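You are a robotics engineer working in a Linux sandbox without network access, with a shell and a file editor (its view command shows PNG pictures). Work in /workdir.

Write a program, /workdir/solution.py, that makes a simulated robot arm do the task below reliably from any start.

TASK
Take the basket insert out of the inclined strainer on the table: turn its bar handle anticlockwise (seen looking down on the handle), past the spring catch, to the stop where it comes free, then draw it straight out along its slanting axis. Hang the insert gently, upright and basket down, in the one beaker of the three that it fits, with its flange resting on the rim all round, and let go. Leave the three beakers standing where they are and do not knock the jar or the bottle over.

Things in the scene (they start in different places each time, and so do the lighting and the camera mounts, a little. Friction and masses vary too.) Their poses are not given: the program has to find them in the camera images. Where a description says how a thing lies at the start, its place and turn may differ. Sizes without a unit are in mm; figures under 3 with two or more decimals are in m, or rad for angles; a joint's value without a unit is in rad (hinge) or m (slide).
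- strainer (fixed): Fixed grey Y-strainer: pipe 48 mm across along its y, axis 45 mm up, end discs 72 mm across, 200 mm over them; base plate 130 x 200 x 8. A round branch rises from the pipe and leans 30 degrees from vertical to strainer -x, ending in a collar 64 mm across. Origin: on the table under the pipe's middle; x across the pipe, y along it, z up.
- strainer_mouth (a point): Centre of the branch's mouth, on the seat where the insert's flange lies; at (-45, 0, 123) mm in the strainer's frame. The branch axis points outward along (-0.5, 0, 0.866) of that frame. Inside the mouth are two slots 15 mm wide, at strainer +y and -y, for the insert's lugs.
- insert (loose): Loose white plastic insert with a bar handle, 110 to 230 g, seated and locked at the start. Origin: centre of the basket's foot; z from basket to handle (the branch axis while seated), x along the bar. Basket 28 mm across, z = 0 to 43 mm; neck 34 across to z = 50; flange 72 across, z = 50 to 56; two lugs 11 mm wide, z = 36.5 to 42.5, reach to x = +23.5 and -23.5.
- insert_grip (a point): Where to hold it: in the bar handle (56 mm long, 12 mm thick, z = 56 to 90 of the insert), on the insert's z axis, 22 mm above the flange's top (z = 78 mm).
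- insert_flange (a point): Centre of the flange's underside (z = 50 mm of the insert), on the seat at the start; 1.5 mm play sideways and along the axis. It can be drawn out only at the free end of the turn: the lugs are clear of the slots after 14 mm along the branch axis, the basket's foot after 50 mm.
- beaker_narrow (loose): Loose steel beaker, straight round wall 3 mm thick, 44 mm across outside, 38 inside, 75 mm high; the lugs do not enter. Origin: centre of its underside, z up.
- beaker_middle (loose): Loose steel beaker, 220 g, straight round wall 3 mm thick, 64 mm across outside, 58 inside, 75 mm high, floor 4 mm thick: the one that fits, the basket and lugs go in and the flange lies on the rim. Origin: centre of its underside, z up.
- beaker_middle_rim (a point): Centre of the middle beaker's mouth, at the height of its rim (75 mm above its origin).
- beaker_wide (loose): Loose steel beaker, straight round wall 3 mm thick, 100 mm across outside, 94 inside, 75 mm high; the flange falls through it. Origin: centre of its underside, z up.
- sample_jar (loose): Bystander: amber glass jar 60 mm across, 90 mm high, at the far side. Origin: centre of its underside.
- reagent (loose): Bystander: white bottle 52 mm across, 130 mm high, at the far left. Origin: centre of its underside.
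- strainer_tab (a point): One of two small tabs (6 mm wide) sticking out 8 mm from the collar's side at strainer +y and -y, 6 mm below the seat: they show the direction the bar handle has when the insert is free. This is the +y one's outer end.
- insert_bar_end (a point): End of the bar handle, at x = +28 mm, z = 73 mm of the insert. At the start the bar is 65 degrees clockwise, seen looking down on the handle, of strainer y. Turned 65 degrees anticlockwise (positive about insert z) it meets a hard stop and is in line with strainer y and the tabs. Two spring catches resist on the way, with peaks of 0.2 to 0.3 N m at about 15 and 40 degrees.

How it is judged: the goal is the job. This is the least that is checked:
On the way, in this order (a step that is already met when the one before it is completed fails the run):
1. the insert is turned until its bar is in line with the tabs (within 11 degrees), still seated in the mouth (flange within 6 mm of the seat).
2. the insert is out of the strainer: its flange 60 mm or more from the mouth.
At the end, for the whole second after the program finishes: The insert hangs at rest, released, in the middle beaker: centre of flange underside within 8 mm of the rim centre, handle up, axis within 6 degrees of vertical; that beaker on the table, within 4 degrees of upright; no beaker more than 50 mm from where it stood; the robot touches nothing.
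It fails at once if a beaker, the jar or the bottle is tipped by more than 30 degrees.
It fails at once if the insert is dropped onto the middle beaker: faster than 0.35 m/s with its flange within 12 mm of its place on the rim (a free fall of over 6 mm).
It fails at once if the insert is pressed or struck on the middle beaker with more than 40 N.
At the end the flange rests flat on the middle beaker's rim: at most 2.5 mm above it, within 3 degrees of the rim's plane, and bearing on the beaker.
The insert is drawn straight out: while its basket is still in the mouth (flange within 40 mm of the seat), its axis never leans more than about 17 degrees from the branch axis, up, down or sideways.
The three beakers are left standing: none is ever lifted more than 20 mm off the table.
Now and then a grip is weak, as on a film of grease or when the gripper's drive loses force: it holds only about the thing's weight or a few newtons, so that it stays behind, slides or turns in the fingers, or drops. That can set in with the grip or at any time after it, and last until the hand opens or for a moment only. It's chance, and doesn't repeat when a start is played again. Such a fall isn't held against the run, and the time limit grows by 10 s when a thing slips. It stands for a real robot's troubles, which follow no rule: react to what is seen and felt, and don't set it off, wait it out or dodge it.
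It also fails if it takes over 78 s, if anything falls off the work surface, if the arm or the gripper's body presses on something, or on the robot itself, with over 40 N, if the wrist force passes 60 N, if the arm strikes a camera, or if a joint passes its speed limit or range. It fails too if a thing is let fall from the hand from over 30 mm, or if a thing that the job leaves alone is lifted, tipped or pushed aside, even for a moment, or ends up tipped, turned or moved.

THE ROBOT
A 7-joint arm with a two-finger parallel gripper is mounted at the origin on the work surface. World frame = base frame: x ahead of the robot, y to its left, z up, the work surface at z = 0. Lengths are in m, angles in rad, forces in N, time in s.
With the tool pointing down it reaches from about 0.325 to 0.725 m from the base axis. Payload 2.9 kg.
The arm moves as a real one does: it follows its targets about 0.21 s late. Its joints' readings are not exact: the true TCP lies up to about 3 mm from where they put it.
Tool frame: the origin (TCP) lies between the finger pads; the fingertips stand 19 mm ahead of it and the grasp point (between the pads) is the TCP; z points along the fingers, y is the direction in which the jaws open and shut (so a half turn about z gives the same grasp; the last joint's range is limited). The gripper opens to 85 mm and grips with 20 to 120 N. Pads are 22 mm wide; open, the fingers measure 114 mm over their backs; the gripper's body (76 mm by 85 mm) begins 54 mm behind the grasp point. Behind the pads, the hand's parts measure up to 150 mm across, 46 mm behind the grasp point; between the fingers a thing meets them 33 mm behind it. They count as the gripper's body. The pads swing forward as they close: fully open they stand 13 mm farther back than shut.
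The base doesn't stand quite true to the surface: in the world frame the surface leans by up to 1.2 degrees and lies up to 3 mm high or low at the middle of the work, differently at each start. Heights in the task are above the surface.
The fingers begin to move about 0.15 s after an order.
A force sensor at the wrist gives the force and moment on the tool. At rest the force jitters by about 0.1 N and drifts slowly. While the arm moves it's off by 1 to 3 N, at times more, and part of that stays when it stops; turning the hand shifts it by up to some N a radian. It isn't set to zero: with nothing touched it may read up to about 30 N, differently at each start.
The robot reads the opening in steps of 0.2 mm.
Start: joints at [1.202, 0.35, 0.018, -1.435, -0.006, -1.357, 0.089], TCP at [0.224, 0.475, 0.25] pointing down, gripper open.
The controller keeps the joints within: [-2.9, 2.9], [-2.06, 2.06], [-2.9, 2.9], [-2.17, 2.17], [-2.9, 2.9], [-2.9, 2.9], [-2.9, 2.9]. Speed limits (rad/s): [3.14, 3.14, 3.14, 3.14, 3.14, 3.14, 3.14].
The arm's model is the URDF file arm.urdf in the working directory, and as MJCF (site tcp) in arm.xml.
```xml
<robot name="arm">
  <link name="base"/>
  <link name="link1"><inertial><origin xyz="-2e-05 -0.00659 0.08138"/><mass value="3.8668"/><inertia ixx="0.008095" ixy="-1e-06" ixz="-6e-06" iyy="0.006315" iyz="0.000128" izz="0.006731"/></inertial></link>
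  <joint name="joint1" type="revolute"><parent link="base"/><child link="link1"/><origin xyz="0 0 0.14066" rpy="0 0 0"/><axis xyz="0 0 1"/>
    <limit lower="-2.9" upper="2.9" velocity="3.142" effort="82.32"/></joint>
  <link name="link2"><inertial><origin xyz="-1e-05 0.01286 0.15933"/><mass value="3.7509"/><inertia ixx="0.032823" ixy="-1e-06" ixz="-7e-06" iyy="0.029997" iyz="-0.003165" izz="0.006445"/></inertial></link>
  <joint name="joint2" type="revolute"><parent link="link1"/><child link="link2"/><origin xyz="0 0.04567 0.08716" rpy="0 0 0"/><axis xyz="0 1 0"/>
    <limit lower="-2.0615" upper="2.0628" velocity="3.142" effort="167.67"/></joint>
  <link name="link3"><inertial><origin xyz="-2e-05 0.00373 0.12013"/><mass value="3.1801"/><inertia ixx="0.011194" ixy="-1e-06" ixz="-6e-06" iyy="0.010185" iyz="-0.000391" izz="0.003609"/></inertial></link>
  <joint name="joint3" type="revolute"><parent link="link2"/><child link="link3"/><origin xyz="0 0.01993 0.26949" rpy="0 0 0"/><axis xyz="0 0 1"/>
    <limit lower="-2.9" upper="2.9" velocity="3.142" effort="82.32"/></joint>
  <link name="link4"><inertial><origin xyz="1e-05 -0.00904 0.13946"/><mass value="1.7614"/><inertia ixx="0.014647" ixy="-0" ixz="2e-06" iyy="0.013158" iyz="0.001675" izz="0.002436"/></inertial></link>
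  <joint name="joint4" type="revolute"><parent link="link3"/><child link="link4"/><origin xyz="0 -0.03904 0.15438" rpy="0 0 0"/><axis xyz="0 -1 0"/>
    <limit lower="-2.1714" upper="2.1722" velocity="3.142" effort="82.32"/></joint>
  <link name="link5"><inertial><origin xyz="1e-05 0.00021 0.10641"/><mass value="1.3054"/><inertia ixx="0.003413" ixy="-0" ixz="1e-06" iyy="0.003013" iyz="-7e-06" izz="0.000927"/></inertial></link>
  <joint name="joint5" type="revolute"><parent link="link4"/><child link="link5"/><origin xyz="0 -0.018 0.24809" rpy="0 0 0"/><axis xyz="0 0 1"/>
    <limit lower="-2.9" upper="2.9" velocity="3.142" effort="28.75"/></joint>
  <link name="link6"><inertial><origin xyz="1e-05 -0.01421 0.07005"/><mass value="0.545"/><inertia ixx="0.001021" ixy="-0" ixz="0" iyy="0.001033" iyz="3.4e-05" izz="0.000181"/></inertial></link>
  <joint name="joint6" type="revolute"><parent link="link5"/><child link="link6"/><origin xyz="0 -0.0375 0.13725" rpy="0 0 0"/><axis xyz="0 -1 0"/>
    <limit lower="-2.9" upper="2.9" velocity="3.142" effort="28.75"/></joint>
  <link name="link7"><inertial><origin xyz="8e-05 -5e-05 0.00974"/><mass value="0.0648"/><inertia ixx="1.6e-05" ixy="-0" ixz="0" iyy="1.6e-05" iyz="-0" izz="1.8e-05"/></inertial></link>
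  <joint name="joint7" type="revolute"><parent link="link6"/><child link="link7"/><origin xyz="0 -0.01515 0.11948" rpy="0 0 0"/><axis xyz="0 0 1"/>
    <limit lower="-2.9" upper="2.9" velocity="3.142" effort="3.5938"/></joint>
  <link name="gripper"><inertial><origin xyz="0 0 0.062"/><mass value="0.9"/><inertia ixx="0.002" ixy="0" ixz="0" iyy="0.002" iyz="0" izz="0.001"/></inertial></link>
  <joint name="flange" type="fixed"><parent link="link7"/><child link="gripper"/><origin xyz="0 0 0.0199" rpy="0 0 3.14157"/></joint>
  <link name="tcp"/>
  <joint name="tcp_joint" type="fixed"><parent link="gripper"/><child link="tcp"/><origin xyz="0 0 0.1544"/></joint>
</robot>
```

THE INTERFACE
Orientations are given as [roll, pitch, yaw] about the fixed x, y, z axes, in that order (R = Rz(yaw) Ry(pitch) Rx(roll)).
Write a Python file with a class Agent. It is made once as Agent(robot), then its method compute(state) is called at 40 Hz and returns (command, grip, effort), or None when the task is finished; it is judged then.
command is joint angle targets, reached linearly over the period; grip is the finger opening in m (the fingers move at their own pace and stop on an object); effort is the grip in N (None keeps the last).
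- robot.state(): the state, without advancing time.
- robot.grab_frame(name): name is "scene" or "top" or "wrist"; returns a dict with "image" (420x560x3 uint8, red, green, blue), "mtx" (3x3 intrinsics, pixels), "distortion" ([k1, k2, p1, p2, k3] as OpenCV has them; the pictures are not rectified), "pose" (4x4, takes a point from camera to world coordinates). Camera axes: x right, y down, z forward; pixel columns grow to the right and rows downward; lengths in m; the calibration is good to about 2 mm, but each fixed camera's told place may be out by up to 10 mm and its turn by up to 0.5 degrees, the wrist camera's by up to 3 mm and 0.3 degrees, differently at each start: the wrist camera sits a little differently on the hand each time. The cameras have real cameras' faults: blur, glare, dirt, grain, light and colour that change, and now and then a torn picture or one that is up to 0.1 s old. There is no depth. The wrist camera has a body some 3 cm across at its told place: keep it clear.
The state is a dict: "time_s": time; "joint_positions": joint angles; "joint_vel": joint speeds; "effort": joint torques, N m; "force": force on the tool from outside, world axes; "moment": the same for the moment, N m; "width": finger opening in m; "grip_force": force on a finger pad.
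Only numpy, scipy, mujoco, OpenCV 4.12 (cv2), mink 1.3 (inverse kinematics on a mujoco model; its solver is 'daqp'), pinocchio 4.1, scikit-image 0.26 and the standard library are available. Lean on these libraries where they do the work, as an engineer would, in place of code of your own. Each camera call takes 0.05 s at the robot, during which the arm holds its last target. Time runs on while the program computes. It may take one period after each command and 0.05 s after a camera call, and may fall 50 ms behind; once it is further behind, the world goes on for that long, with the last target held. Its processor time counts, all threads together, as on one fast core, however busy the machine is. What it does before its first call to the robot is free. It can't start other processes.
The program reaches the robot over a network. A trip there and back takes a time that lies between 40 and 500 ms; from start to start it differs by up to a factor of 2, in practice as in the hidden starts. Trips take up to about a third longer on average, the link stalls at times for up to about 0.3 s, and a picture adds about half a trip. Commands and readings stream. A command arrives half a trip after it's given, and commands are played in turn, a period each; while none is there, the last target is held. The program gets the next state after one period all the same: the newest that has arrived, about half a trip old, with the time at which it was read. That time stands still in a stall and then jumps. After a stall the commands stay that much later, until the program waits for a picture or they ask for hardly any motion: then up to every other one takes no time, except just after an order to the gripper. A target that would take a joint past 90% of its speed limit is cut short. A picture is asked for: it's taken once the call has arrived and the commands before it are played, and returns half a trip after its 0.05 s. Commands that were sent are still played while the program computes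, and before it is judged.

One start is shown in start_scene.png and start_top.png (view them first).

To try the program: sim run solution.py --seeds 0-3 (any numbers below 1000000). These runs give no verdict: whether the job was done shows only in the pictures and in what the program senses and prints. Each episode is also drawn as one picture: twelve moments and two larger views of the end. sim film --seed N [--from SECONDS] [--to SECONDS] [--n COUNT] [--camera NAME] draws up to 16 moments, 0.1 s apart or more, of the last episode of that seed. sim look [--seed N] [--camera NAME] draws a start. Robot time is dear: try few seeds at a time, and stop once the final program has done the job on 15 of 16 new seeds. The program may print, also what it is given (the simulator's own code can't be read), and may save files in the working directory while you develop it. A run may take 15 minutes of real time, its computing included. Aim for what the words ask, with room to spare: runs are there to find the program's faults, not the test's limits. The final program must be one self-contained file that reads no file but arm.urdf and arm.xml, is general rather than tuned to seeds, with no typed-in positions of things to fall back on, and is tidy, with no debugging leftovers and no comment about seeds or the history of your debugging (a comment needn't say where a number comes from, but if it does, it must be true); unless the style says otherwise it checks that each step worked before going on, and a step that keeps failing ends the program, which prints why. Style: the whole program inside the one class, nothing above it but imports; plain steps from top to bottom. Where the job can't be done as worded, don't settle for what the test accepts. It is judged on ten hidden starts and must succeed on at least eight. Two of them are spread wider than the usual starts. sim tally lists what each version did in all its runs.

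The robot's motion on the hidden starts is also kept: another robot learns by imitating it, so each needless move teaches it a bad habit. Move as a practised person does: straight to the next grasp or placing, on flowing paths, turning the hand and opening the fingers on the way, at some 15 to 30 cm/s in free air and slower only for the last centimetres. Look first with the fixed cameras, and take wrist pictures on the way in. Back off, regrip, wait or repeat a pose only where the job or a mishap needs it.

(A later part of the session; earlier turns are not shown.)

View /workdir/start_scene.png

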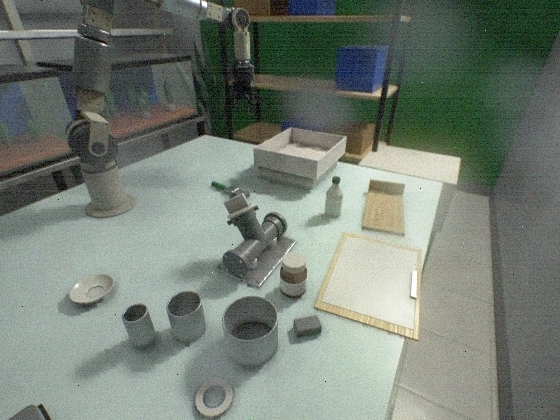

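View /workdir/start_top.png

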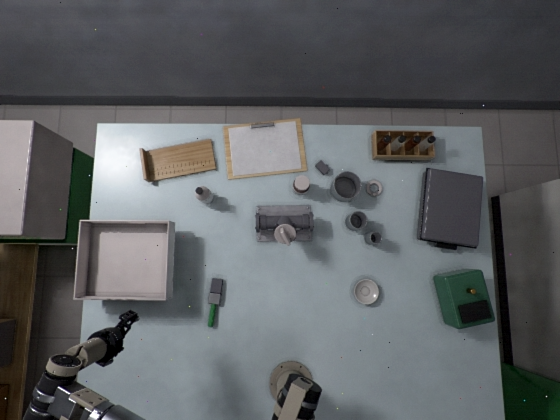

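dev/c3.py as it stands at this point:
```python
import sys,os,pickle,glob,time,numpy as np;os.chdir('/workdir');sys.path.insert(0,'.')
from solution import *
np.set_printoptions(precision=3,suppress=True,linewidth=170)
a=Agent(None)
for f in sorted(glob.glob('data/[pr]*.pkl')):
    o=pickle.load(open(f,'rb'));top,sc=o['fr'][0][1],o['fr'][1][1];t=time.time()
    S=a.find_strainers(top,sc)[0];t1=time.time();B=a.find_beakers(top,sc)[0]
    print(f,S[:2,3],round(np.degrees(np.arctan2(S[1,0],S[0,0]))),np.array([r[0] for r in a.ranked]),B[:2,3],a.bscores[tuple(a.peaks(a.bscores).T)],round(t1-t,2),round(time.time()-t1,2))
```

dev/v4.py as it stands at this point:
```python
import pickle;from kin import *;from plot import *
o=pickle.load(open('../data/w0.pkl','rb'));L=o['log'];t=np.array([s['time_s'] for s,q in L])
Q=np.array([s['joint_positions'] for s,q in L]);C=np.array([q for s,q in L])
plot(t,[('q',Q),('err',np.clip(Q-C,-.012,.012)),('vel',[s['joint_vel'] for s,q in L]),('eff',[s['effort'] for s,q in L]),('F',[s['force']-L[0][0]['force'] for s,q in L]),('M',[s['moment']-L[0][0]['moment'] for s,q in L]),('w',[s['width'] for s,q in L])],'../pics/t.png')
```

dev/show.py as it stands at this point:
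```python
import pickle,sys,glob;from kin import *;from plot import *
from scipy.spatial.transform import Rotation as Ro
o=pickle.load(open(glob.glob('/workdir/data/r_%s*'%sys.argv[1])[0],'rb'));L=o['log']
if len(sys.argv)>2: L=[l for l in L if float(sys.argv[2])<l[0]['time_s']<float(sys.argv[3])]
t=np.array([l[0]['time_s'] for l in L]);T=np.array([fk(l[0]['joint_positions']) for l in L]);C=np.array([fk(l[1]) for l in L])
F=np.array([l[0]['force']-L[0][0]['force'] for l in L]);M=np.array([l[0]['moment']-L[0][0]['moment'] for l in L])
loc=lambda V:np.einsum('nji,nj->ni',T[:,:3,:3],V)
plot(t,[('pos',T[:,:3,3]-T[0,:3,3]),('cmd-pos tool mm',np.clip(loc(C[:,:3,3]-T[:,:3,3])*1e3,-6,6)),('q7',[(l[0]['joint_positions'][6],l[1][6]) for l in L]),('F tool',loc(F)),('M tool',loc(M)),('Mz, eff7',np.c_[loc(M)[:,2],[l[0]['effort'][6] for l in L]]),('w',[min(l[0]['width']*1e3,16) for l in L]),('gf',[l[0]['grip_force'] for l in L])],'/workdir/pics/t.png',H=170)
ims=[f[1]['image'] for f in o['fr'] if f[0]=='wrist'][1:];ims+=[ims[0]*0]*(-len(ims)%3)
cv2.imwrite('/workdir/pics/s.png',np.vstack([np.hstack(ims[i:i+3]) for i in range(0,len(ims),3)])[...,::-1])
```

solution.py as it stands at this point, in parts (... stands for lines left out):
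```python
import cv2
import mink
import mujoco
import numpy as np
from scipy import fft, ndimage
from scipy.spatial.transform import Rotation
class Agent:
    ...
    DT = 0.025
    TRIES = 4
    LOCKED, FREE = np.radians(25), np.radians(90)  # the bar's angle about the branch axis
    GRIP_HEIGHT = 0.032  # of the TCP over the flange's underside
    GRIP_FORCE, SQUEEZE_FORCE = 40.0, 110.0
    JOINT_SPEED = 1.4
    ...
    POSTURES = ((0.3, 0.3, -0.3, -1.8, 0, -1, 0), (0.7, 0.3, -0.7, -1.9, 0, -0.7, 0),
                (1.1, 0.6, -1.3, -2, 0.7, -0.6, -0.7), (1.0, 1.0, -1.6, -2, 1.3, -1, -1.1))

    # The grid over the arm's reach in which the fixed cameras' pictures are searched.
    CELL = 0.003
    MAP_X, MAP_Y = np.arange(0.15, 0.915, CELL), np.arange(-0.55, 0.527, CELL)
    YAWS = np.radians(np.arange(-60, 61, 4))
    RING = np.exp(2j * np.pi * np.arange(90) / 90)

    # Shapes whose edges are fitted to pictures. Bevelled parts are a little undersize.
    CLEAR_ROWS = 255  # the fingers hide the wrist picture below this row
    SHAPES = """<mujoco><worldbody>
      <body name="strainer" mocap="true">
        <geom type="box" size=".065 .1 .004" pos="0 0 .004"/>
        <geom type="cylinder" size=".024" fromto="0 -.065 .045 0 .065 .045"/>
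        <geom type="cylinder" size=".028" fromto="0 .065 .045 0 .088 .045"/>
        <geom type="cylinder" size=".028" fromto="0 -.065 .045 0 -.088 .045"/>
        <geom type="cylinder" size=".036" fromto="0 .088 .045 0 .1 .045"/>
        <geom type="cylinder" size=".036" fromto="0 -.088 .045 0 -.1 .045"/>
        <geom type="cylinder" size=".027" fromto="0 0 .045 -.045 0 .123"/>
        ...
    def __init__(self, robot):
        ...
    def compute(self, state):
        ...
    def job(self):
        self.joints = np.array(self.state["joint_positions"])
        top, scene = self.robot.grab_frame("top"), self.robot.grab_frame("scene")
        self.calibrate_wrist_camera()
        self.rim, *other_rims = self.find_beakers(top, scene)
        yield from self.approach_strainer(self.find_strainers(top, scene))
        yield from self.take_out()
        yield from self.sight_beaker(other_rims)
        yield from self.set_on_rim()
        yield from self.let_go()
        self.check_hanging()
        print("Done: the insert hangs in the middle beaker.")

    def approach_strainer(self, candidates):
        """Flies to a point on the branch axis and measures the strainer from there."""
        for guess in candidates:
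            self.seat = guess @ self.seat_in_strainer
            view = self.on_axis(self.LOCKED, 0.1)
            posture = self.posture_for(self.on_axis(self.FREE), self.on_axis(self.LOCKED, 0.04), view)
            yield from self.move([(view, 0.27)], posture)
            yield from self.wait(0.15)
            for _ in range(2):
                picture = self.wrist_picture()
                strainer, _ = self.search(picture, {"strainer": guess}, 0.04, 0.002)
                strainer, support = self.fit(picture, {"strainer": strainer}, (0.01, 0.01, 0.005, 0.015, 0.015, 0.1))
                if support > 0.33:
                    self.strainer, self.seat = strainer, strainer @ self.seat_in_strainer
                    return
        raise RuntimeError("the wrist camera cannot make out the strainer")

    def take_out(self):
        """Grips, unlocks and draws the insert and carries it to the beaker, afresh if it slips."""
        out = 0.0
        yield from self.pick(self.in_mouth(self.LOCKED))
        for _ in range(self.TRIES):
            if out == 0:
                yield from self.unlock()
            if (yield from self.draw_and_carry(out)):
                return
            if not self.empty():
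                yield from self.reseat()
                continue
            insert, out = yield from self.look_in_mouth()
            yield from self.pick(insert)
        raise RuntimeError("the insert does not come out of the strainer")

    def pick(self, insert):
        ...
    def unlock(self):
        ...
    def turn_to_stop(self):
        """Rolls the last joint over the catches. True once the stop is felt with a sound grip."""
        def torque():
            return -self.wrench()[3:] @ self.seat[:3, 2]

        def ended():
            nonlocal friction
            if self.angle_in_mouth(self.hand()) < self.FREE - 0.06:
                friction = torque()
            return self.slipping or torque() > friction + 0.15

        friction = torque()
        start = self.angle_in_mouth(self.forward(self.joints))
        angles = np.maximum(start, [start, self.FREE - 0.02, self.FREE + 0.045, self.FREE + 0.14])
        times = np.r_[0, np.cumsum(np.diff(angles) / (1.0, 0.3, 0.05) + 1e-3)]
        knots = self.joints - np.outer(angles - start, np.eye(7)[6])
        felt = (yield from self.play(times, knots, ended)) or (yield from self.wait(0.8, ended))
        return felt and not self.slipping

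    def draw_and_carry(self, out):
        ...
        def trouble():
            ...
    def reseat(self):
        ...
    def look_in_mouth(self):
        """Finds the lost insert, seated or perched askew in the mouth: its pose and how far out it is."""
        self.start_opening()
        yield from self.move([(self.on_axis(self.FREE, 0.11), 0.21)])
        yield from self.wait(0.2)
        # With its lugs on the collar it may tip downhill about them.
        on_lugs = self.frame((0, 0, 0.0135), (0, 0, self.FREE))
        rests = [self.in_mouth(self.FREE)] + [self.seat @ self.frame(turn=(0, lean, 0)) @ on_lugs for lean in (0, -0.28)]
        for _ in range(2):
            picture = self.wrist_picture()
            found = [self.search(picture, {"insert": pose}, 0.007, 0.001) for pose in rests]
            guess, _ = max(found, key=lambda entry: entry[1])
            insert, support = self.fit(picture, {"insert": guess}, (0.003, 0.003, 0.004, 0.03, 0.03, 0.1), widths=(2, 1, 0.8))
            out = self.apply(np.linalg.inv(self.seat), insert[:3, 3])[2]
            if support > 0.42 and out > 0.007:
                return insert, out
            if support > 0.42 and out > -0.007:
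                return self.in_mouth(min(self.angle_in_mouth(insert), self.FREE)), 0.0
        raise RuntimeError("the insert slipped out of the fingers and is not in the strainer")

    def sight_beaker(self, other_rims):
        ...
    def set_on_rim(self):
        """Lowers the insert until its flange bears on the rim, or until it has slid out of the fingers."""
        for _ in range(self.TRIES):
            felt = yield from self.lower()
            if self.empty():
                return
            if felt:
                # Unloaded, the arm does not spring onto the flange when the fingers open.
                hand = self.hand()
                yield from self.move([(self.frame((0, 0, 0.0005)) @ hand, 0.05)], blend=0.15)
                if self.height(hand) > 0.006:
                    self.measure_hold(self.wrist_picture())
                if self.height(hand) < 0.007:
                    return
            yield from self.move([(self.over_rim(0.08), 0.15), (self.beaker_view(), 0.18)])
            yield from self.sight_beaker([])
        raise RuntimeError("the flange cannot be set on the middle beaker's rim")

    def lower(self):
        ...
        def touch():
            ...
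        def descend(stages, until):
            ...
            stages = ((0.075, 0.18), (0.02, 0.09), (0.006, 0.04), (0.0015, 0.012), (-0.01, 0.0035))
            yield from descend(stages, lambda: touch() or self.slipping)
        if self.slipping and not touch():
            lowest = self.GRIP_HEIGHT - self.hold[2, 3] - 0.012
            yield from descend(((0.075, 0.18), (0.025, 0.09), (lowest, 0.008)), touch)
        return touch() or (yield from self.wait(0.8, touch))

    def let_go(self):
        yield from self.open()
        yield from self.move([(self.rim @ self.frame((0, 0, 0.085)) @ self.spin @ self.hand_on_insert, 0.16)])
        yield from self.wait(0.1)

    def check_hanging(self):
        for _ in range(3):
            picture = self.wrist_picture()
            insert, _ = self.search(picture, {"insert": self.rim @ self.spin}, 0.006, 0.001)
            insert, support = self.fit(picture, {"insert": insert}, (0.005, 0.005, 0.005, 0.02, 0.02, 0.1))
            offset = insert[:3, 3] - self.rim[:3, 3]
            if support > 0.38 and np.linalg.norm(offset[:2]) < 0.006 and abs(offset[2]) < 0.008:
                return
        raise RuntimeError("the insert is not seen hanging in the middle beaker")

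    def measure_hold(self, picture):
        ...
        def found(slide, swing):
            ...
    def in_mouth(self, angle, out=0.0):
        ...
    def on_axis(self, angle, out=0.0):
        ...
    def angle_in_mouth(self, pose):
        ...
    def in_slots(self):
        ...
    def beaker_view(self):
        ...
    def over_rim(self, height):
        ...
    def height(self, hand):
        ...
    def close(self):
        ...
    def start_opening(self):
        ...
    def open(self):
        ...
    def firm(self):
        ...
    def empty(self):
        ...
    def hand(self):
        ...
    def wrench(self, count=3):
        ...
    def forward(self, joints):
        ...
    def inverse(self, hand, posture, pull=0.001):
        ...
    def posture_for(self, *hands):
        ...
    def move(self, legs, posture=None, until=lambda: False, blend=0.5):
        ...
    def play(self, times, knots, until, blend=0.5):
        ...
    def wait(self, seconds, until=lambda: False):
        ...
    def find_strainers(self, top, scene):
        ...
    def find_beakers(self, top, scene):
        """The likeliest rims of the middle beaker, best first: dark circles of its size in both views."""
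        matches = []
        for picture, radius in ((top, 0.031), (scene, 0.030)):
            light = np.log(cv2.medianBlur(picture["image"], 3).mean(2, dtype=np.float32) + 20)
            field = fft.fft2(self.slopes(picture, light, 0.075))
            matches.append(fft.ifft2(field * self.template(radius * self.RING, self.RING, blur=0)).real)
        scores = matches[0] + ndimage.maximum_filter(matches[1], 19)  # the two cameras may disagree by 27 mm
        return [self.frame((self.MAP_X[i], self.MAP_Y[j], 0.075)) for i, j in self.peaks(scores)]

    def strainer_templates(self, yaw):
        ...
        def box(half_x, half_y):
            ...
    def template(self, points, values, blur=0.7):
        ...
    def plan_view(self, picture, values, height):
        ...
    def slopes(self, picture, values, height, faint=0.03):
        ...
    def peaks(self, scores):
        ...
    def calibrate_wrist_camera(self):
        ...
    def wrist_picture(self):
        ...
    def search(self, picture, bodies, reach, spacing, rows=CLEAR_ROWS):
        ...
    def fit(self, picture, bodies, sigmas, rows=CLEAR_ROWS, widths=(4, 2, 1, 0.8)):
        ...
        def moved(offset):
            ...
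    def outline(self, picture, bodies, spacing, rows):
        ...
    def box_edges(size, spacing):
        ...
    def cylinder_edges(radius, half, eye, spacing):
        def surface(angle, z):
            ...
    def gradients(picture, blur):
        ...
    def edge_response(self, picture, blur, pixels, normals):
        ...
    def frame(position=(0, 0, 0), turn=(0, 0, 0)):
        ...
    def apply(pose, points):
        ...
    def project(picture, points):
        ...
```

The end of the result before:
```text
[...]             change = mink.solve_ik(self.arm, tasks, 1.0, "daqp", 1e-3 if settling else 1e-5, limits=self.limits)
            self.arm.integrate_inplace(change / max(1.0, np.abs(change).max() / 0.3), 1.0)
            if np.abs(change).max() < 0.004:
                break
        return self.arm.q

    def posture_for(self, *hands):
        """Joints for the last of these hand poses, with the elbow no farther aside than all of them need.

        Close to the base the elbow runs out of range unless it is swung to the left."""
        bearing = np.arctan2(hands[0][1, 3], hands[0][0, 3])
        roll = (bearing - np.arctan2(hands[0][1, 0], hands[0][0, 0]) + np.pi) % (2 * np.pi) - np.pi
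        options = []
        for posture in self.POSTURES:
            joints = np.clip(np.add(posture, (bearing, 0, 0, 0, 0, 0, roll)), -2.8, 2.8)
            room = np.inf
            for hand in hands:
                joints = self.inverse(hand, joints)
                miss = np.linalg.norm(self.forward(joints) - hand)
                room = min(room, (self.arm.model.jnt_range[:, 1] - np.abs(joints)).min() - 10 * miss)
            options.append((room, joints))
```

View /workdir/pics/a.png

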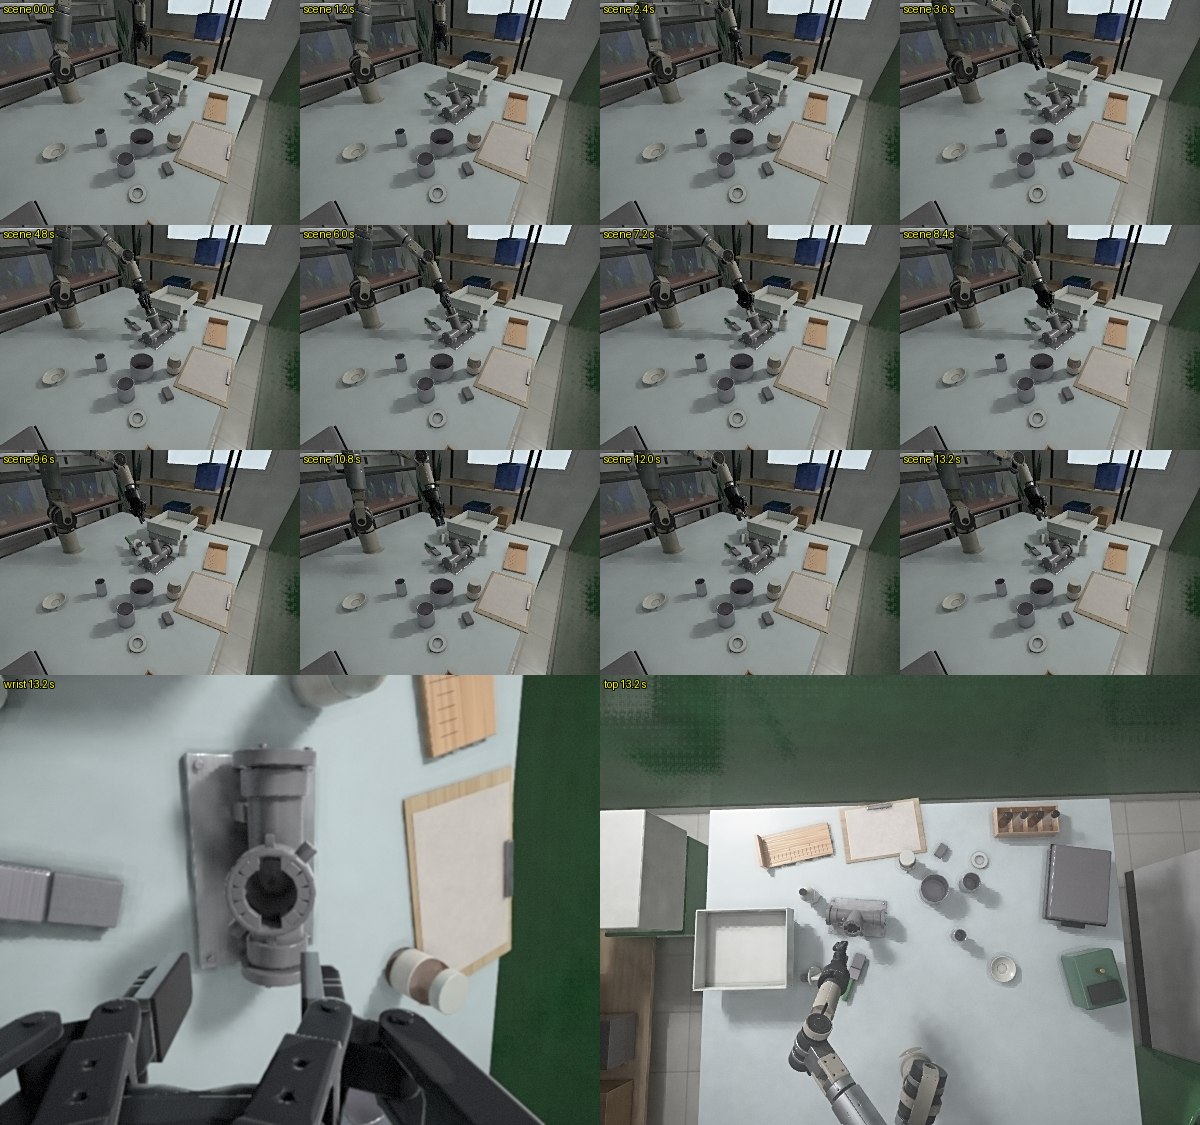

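```bash
cd /workdir; python - <<'E'
s=open('solution.py').read()
def rep(a,b):
    global s
    assert s.count(a)==1,a
    s=s.replace(a,b)
rep('''    # Shapes whose edges are fitted to pictures. Bevelled parts are a little undersize.
    CLEAR_ROWS = 255  # the fingers hide the wrist picture below this row
''','''    CLEAR_ROWS = 255  # the fingers hide the wrist picture below this row

    # Shapes whose edges are fitted to pictures. Bevelled parts are a little undersize.
''')
rep("# the two cameras may disagree by 27 mm","# lets the two cameras disagree by 27 mm")
rep('''                picture = self.wrist_picture()
                self.measure_hold(picture)
''','''                if self.empty():
                    raise RuntimeError("the insert slipped out of the fingers short of the beaker")
                picture = self.wrist_picture()
                self.measure_hold(picture)
''')
rep('''            if not self.empty():
                yield from self.reseat()
                continue
            insert, out = yield from self.look_in_mouth()
            yield from self.pick(insert)
''','''            if self.empty():
                insert, out = yield from self.look_in_mouth()
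                yield from self.pick(insert)
            else:
                yield from self.reseat()
''')
rep('''        self.joints = np.array(self.state["joint_positions"])
        top''','''        """The steps in order. One that cannot be done raises a RuntimeError that says why."""
        self.joints = np.array(self.state["joint_positions"])
        top''')
rep('''    def let_go(self):
''','''    def let_go(self):
        """Opens the fingers and lifts them clear of the bar."""
''')
rep('''    def check_hanging(self):
''','''    def check_hanging(self):
        """Makes sure that the flange lies centred at the height of the rim."""
''')
open('solution.py','w').write(s)
E
cat > dev/m3.py <<'E'
import sys,os,time,numpy as np;os.chdir('/workdir');sys.path.insert(0,'.')
from solution import *
a=Agent(None);rng=np.random.default_rng(1);n=bad=0;vm=0
for _ in range(400):
    x,y,yaw=rng.uniform(.45,.69),rng.uniform(-.02,.3),rng.uniform(-32,32);r,b=rng.uniform(.33,.75),rng.uniform(-.85,0)
    if np.hypot(x,y)<.47 or np.hypot(x-r*np.cos(b),y-r*np.sin(b))<.16:continue
    n+=1;a.joints=np.array([1.202,.35,.018,-1.435,-.006,-1.357,.089]);a.seat=a.frame((x,y,0),(0,0,np.radians(yaw)))@a.seat_in_strainer;a.rim=a.frame((r*np.cos(b),r*np.sin(b),.075));Q=[];a.unloaded=np.zeros(6);a.wrenches=[np.zeros(6)];a.state={'width':.011}
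    def go(g):
        for _ in g:Q.append(a.joints)
    try:
        st=0;v=a.on_axis(a.LOCKED,.1);go(a.move([(v,.27)],a.posture_for(a.on_axis(a.FREE),a.on_axis(a.LOCKED,.04),v)));a.seat=a.frame(rng.uniform(-.015,.015,3)*[1,1,.4])@a.seat
        st=1;go(a.move([(a.on_axis(a.LOCKED,.05),.18),(a.on_axis(a.LOCKED,.012),.12),(a.on_axis(a.LOCKED),.05)]));vm=max(vm,abs(np.diff(Q,axis=0)).max()*40);Q=[]
        a.joints=a.joints-np.eye(7)[6]*1.275
        if abs(a.joints[6])>2.88:print('q7',x,y,yaw,a.joints[6])
        st=2;go(a.draw_and_carry(0));a.rim=a.frame(rng.uniform(-.015,.015,3)*[1,1,.4])@a.rim
        st=3;go(a.move([(a.over_rim(h),s) for h,s in((.075,.18),(.02,.09),(-.01,.04))]));go(a.move([(a.over_rim(.085),.16)]));vm=max(vm,abs(np.diff(Q,axis=0)).max()*40)
    except RuntimeError:bad+=1;print('FAIL',st,np.round([x,y,yaw,r,b],2))
print(n,bad,vm)
E
OMP_NUM_THREADS=1 python dev/m3.py; cat > dev/c3.py <<'E'
import sys,os,pickle,glob,numpy as np;os.chdir('/workdir');sys.path.insert(0,'.')
from solution import *
a=Agent(None);op=a.peaks;r=[]
def pk(s):
    c=op(s);v=s[tuple(c.T)];r.append(v[:2]);return c
a.peaks=pk
for f in glob.glob('data/r_*.pkl'):
    o=pickle.load(open(f,'rb'));a.find_strainers(o['fr'][0][1],o['fr'][1][1]);a.find_beakers(o['fr'][0][1],o['fr'][1][1])
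r=np.array(r);print(len(r)//2,'strainer runner-up ratio',np.sort(r[::2,1]/r[::2,0])[-4:].round(2),'beaker margin',np.sort(r[1::2,0]-r[1::2,1])[:4].round(2))
E
python dev/c3.py
```

```text
q7 0.47009904851522905 0.08086030966946861 14.053057578013963 -2.8833019734126974
q7 0.49055403344064896 0.12218122314146247 29.15047935957687 -2.8907146652593054
q7 0.48138284813993515 0.044614155861990454 30.32484566456757 -2.8977128548208633
q7 0.4727417460559432 -0.012870885333277259 17.31650272815189 -3.0546836054866255
367 0 1.4000000000000412
26 strainer runner-up ratio [0.76 0.85 0.88 0.9 ] beaker margin [0.25 0.34 0.37 0.37]
```

```bash
cd /workdir; python - <<'E'
s=open('solution.py').read()
a="        knots = self.joints - np.outer(angles - start, np.eye(7)[6])\n"
assert a in s
s=s.replace(a,"        knots = np.maximum(self.joints - np.outer(angles - start, np.eye(7)[6]), self.arm.model.jnt_range[:, 0] + 0.02)\n")
open('solution.py','w').write(s)
E
sim run solution.py --seeds 1000-1007
```

```text
seed 1000: ran (18.67 s, 0.36 s of it while the program computed)
  peaks (forces smoothed over 0.04 s; joint_speed as a share of its limit): {'wrist_N': 15.5, 'joint_speed': 0.47}
  printed:
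    Done: the insert hangs in the middle beaker.
seed 1001: ran (19.84 s, 0.42 s of it while the program computed)
  peaks (forces smoothed over 0.04 s; joint_speed as a share of its limit): {'wrist_N': 10.3, 'joint_speed': 0.44}
  printed:
    Done: the insert hangs in the middle beaker.
seed 1002: ran (18.82 s, 0.41 s of it while the program computed)
  peaks (forces smoothed over 0.04 s; joint_speed as a share of its limit): {'wrist_N': 11.51, 'joint_speed': 0.37}
  printed:
    Done: the insert hangs in the middle beaker.
seed 1003: ran (21.66 s, 0.3 s of it while the program computed)
  peaks (forces smoothed over 0.04 s; joint_speed as a share of its limit): {'wrist_N': 13.74, 'joint_speed': 0.56}
  printed:
    The grip weakened at 7.2 s.
    Done: the insert hangs in the middle beaker.
seed 1004: ran (17.52 s, 0.29 s of it while the program computed)
  peaks (forces smoothed over 0.04 s; joint_speed as a share of its limit): {'wrist_N': 10.01, 'joint_speed': 0.53}
  printed:
    Done: the insert hangs in the middle beaker.
seed 1005: ran (19.6 s, 0.47 s of it while the program computed)
  peaks (forces smoothed over 0.04 s; joint_speed as a share of its limit): {'wrist_N': 16.99, 'joint_speed': 0.4}
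  printed:
    Done: the insert hangs in the middle beaker.
seed 1006: ran (17.57 s, 0.41 s of it while the program computed)
  peaks (forces smoothed over 0.04 s; joint_speed as a share of its limit): {'wrist_N': 15.91, 'joint_speed': 0.52}
  printed:
    Done: the insert hangs in the middle beaker.
seed 1007: ran (19.28 s, 0.54 s of it while the program computed)
  peaks (forces smoothed over 0.04 s; joint_speed as a share of its limit): {'wrist_N': 13.77, 'joint_speed': 0.45}
  printed:
    Done: the insert hangs in the middle beaker.
seed 1000 drawn, picture: /workdir/pics/film_57_1000.png
seed 1001 drawn, picture: /workdir/pics/film_57_1001.png
seed 1002 drawn, picture: /workdir/pics/film_57_1002.png
seed 1003 drawn, picture: /workdir/pics/film_57_1003.png
seed 1004 drawn, picture: /workdir/pics/film_57_1004.png
seed 1005 drawn, picture: /workdir/pics/film_57_1005.png
seed 1006 drawn, picture: /workdir/pics/film_57_1006.png
seed 1007 drawn, picture: /workdir/pics/film_57_1007.png
8 run
```

```bash
cd /workdir; sim run solution.py --seeds 1008-1015 | grep -v drawn; python - <<'E'
import cv2,glob,numpy as np
F=[cv2.imread(glob.glob('pics/film_*_%d.png'%s)[0]) for s in range(1000,1016)]
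l=[np.hstack([f[780:1030,140:400],cv2.resize(f[450:675,900:1200][90:200,30:180],(341,250),interpolation=cv2.INTER_CUBIC)]) for f in F]
for s,i in zip(range(1000,1016),l):cv2.putText(i,str(s),(2,16),0,.55,(0,0,255),2)
l+=[l[0]*0]*2
cv2.imwrite('pics/t.png',np.vstack([np.hstack(l[i:i+3]) for i in range(0,18,3)]))
l=[np.hstack([cv2.resize(f[0:225,0:300][70:200,30:220],None,fx=1.2,fy=1.2),cv2.resize(f[450:675,900:1200][70:200,30:220],None,fx=1.2,fy=1.2)]) for f in F]
cv2.imwrite('pics/s.png',np.vstack([np.hstack(l[i:i+4]) for i in range(0,16,4)]))
E
```

View /workdir/pics/t.png

View /workdir/pics/s.png

```text
seed 1008: ran (24.1 s, 0.38 s of it while the program computed)
  peaks (forces smoothed over 0.04 s; joint_speed as a share of its limit): {'wrist_N': 10.58, 'joint_speed': 0.63}
  printed:
    The grip weakened at 6.9 s.
    Done: the insert hangs in the middle beaker.
seed 1009: ran (20.82 s, 0.39 s of it while the program computed)
  peaks (forces smoothed over 0.04 s; joint_speed as a share of its limit): {'wrist_N': 10.91, 'joint_speed': 0.35}
  printed:
    Done: the insert hangs in the middle beaker.
seed 1010: ran (18.95 s, 0.3 s of it while the program computed)
  peaks (forces smoothed over 0.04 s; joint_speed as a share of its limit): {'wrist_N': 17.44, 'joint_speed': 0.38}
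  printed:
    Done: the insert hangs in the middle beaker.
seed 1011: ran (19.16 s, 0.24 s of it while the program computed)
  peaks (forces smoothed over 0.04 s; joint_speed as a share of its limit): {'wrist_N': 13.07, 'joint_speed': 0.45}
  printed:
    Done: the insert hangs in the middle beaker.
seed 1012: ran (17.77 s, 0.36 s of it while the program computed)
  peaks (forces smoothed over 0.04 s; joint_speed as a share of its limit): {'wrist_N': 9.49, 'joint_speed': 0.42}
  printed:
    Done: the insert hangs in the middle beaker.
seed 1013: ran (19.63 s, 0.4 s of it while the program computed)
  peaks (forces smoothed over 0.04 s; joint_speed as a share of its limit): {'wrist_N': 15.8, 'joint_speed': 0.45}
  printed:
    Done: the insert hangs in the middle beaker.
seed 1014: ran (17.76 s, 0.41 s of it while the program computed)
  peaks (forces smoothed over 0.04 s; joint_speed as a share of its limit): {'wrist_N': 14.23, 'joint_speed': 0.4}
  printed:
    Done: the insert hangs in the middle beaker.
seed 1015: ran (20.1 s, 0.47 s of it while the program computed)
  peaks (forces smoothed over 0.04 s; joint_speed as a share of its limit): {'wrist_N': 12.14, 'joint_speed': 0.46}
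  printed:
    Done: the insert hangs in the middle beaker.
8 run
```

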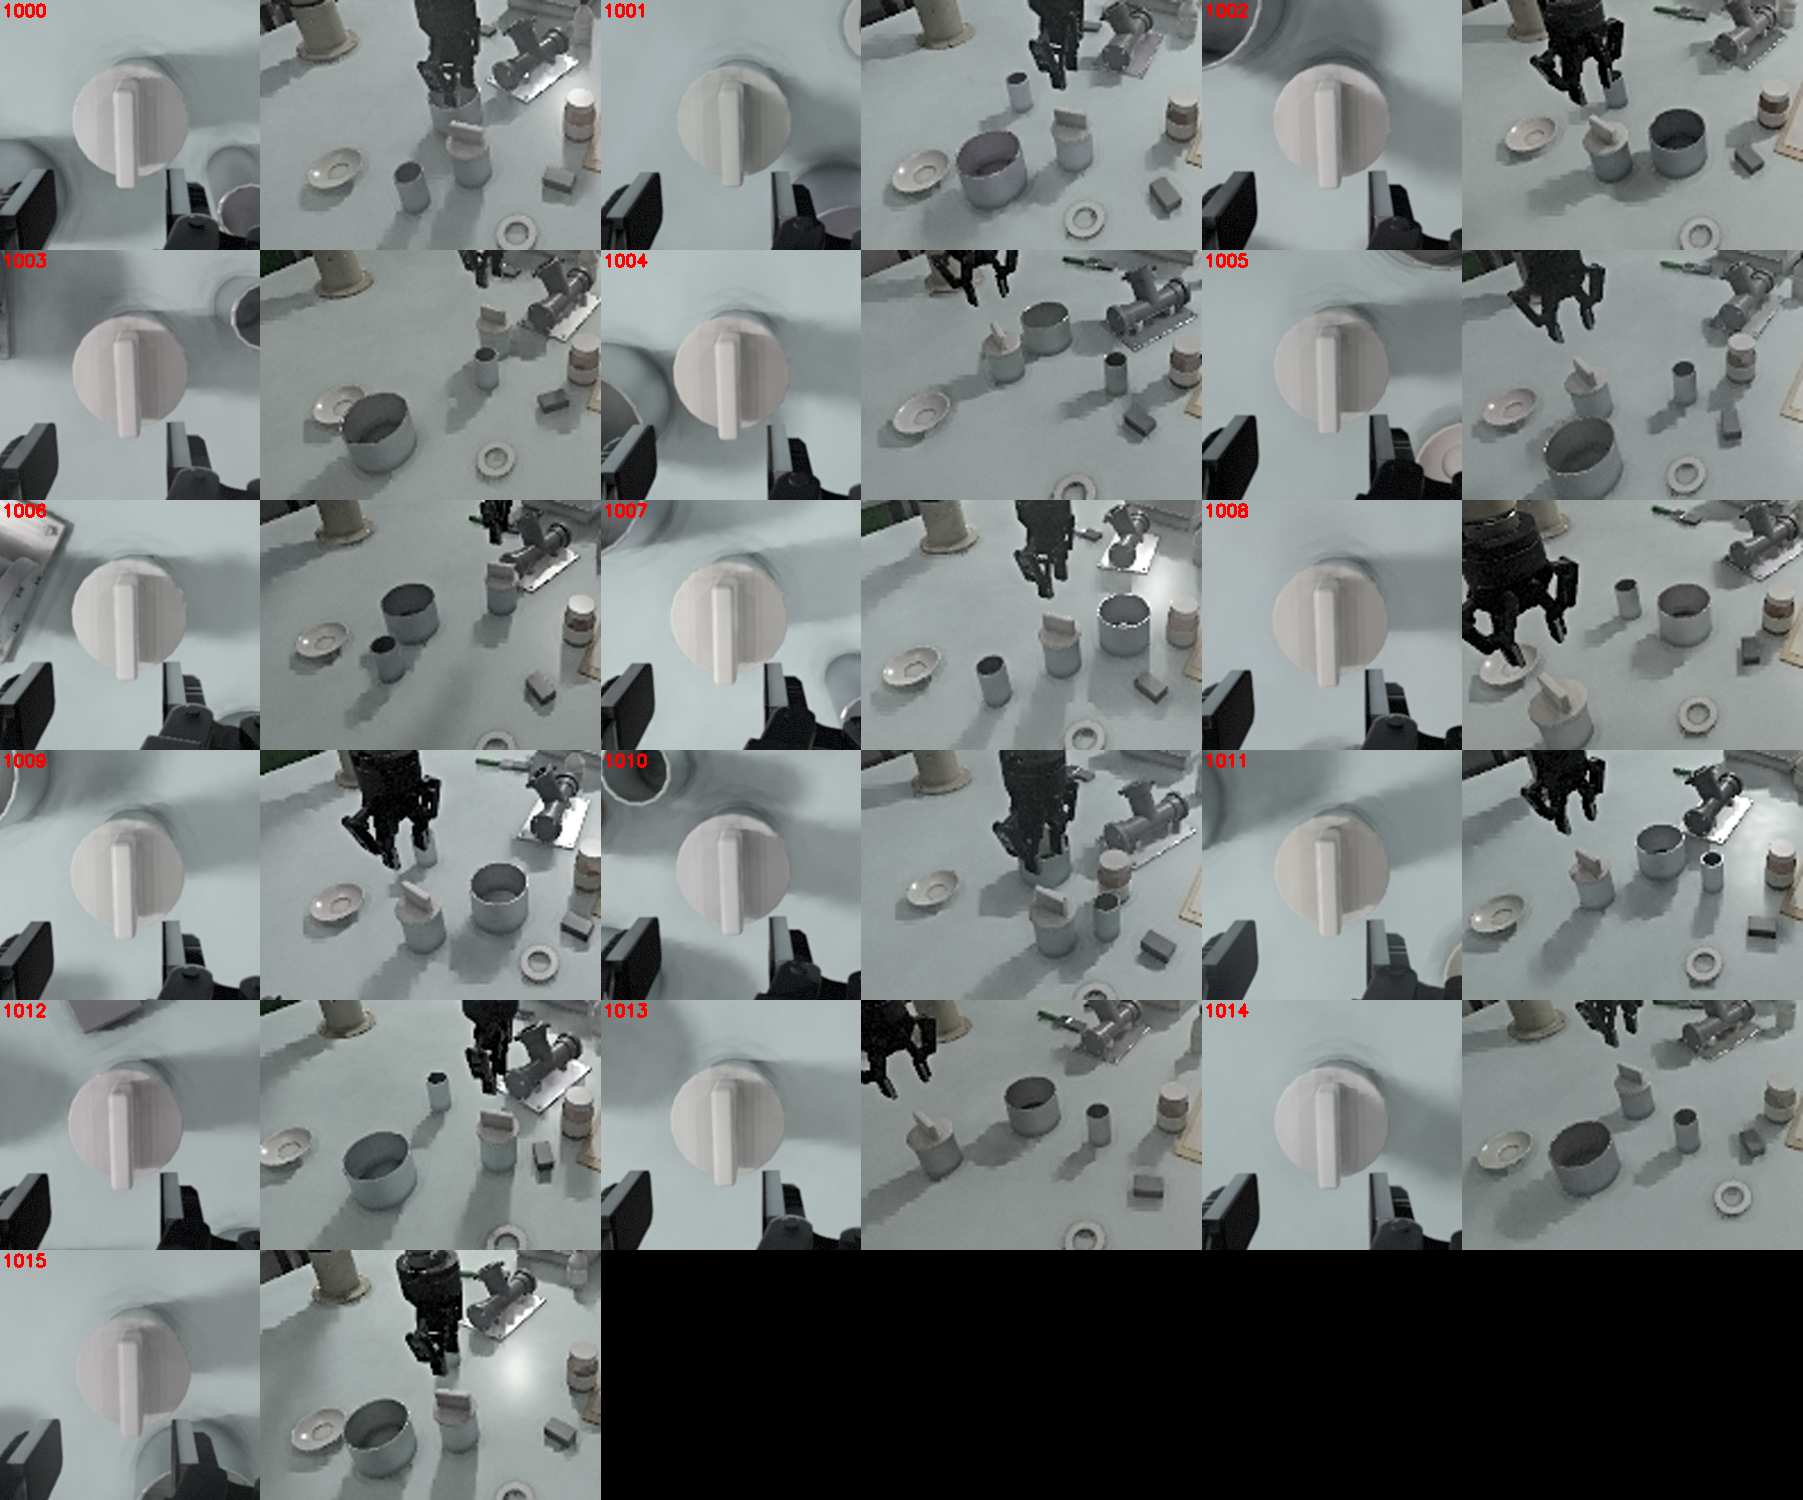

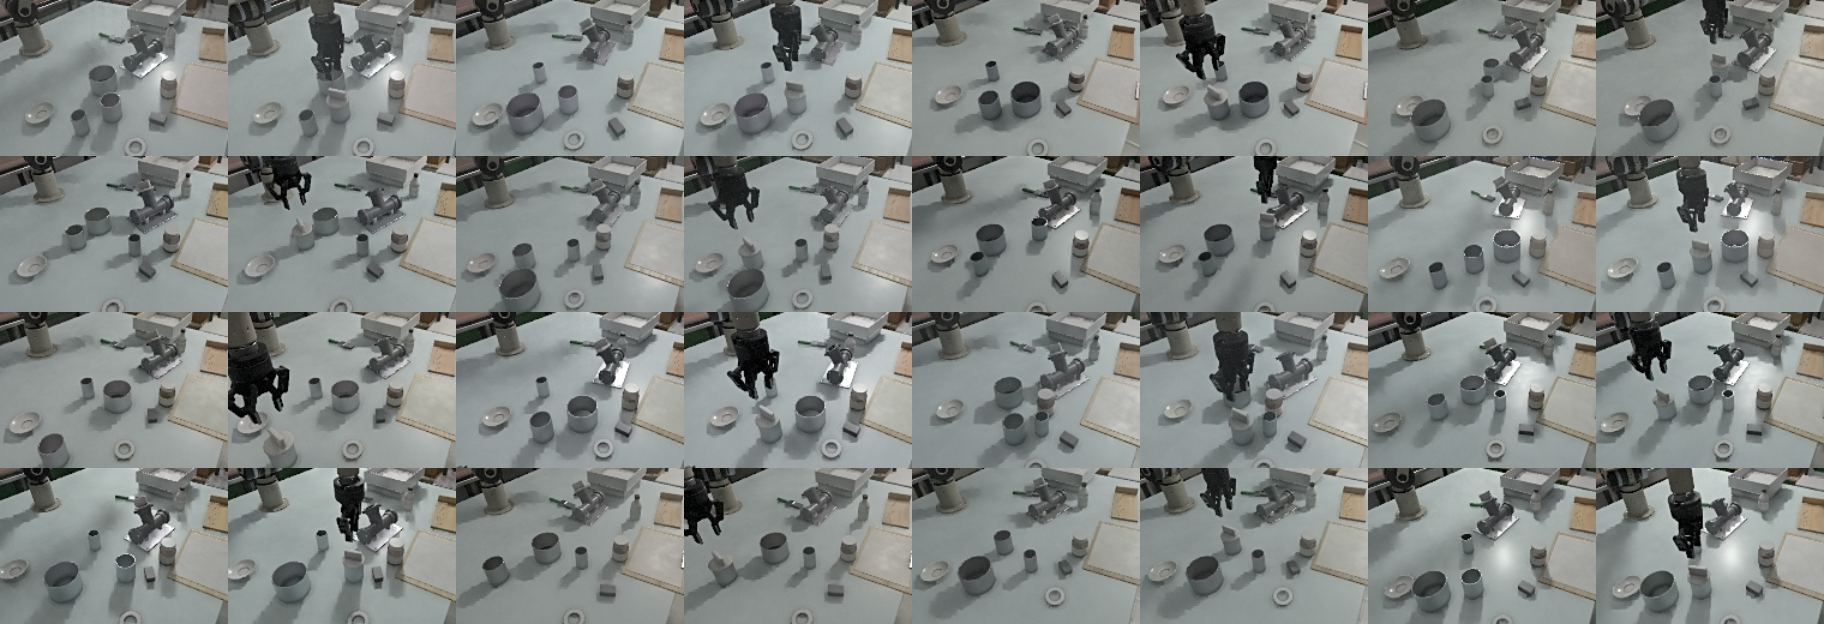

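```bash
cd /workdir; sim tally | tail -30; grep -nE 'print\(|open\(.*["/]|seed|pickle' solution.py; head -9 solution.py; wc -l solution.py
```

```text
versions 1-11: 38 runs
version 12, dev/inj.py: 1 runs, on seeds 21; peak wrist force 26 N, highest fall 25 mm, largest shift of a thing to be left alone 1 mm
version 13, dev/inj.py: 1 runs, on seeds 22; peak wrist force 29 N, highest fall 0 mm, largest shift of a thing to be left alone 1 mm
version 14, dev/inj.py: 1 runs, on seeds 17; peak wrist force 12 N, highest fall 0 mm, largest shift of a thing to be left alone 0 mm
version 15, dev/inj.py: 1 runs, on seeds 19; peak wrist force 20 N, highest fall 6 mm, largest shift of a thing to be left alone 0 mm
version 16, dev/inj.py: 1 runs, on seeds 20; peak wrist force 33 N, highest fall 0 mm, largest shift of a thing to be left alone 0 mm
version 17, dev/inj.py: 1 runs, on seeds 22; peak wrist force 27 N, highest fall 0 mm, largest shift of a thing to be left alone 1 mm
version 18, dev/inj.py: 1 runs, on seeds 23; peak wrist force 20 N, highest fall 0 mm, largest shift of a thing to be left alone 0 mm
version 19, dev/inj.py: 1 runs, on seeds 20; peak wrist force 38 N, highest fall 0 mm, largest shift of a thing to be left alone 0 mm
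version 20, dev/inj.py: 1 runs, on seeds 19; peak wrist force 9 N, highest fall 0 mm, largest shift of a thing to be left alone 0 mm
version 21, dev/inj.py: 1 runs, on seeds 24; peak wrist force 16 N, highest fall 0 mm, largest shift of a thing to be left alone 0 mm
version 22, dev/inj.py: 1 runs, on seeds 25; peak wrist force 11 N, highest fall 34 mm, largest shift of a thing to be left alone 1 mm
version 23, solution.py as it stands: 16 runs, on seeds 1000-1015; peak wrist force 17 N, highest fall 0 mm, largest shift of a thing to be left alone 0 mm
87:            print("Stopped:", reason)
90:            print(f"The grip weakened at {state['time_s']:.1f} s.")
110:        print("Done: the insert hangs in the middle beaker.")
370:            print(f"No firm grip at {self.state['time_s']:.1f} s: gripping again.")
import cv2
import mink
import mujoco
import numpy as np
from scipy import fft, ndimage
from scipy.spatial.transform import Rotation


class Agent:
708 solution.py
```

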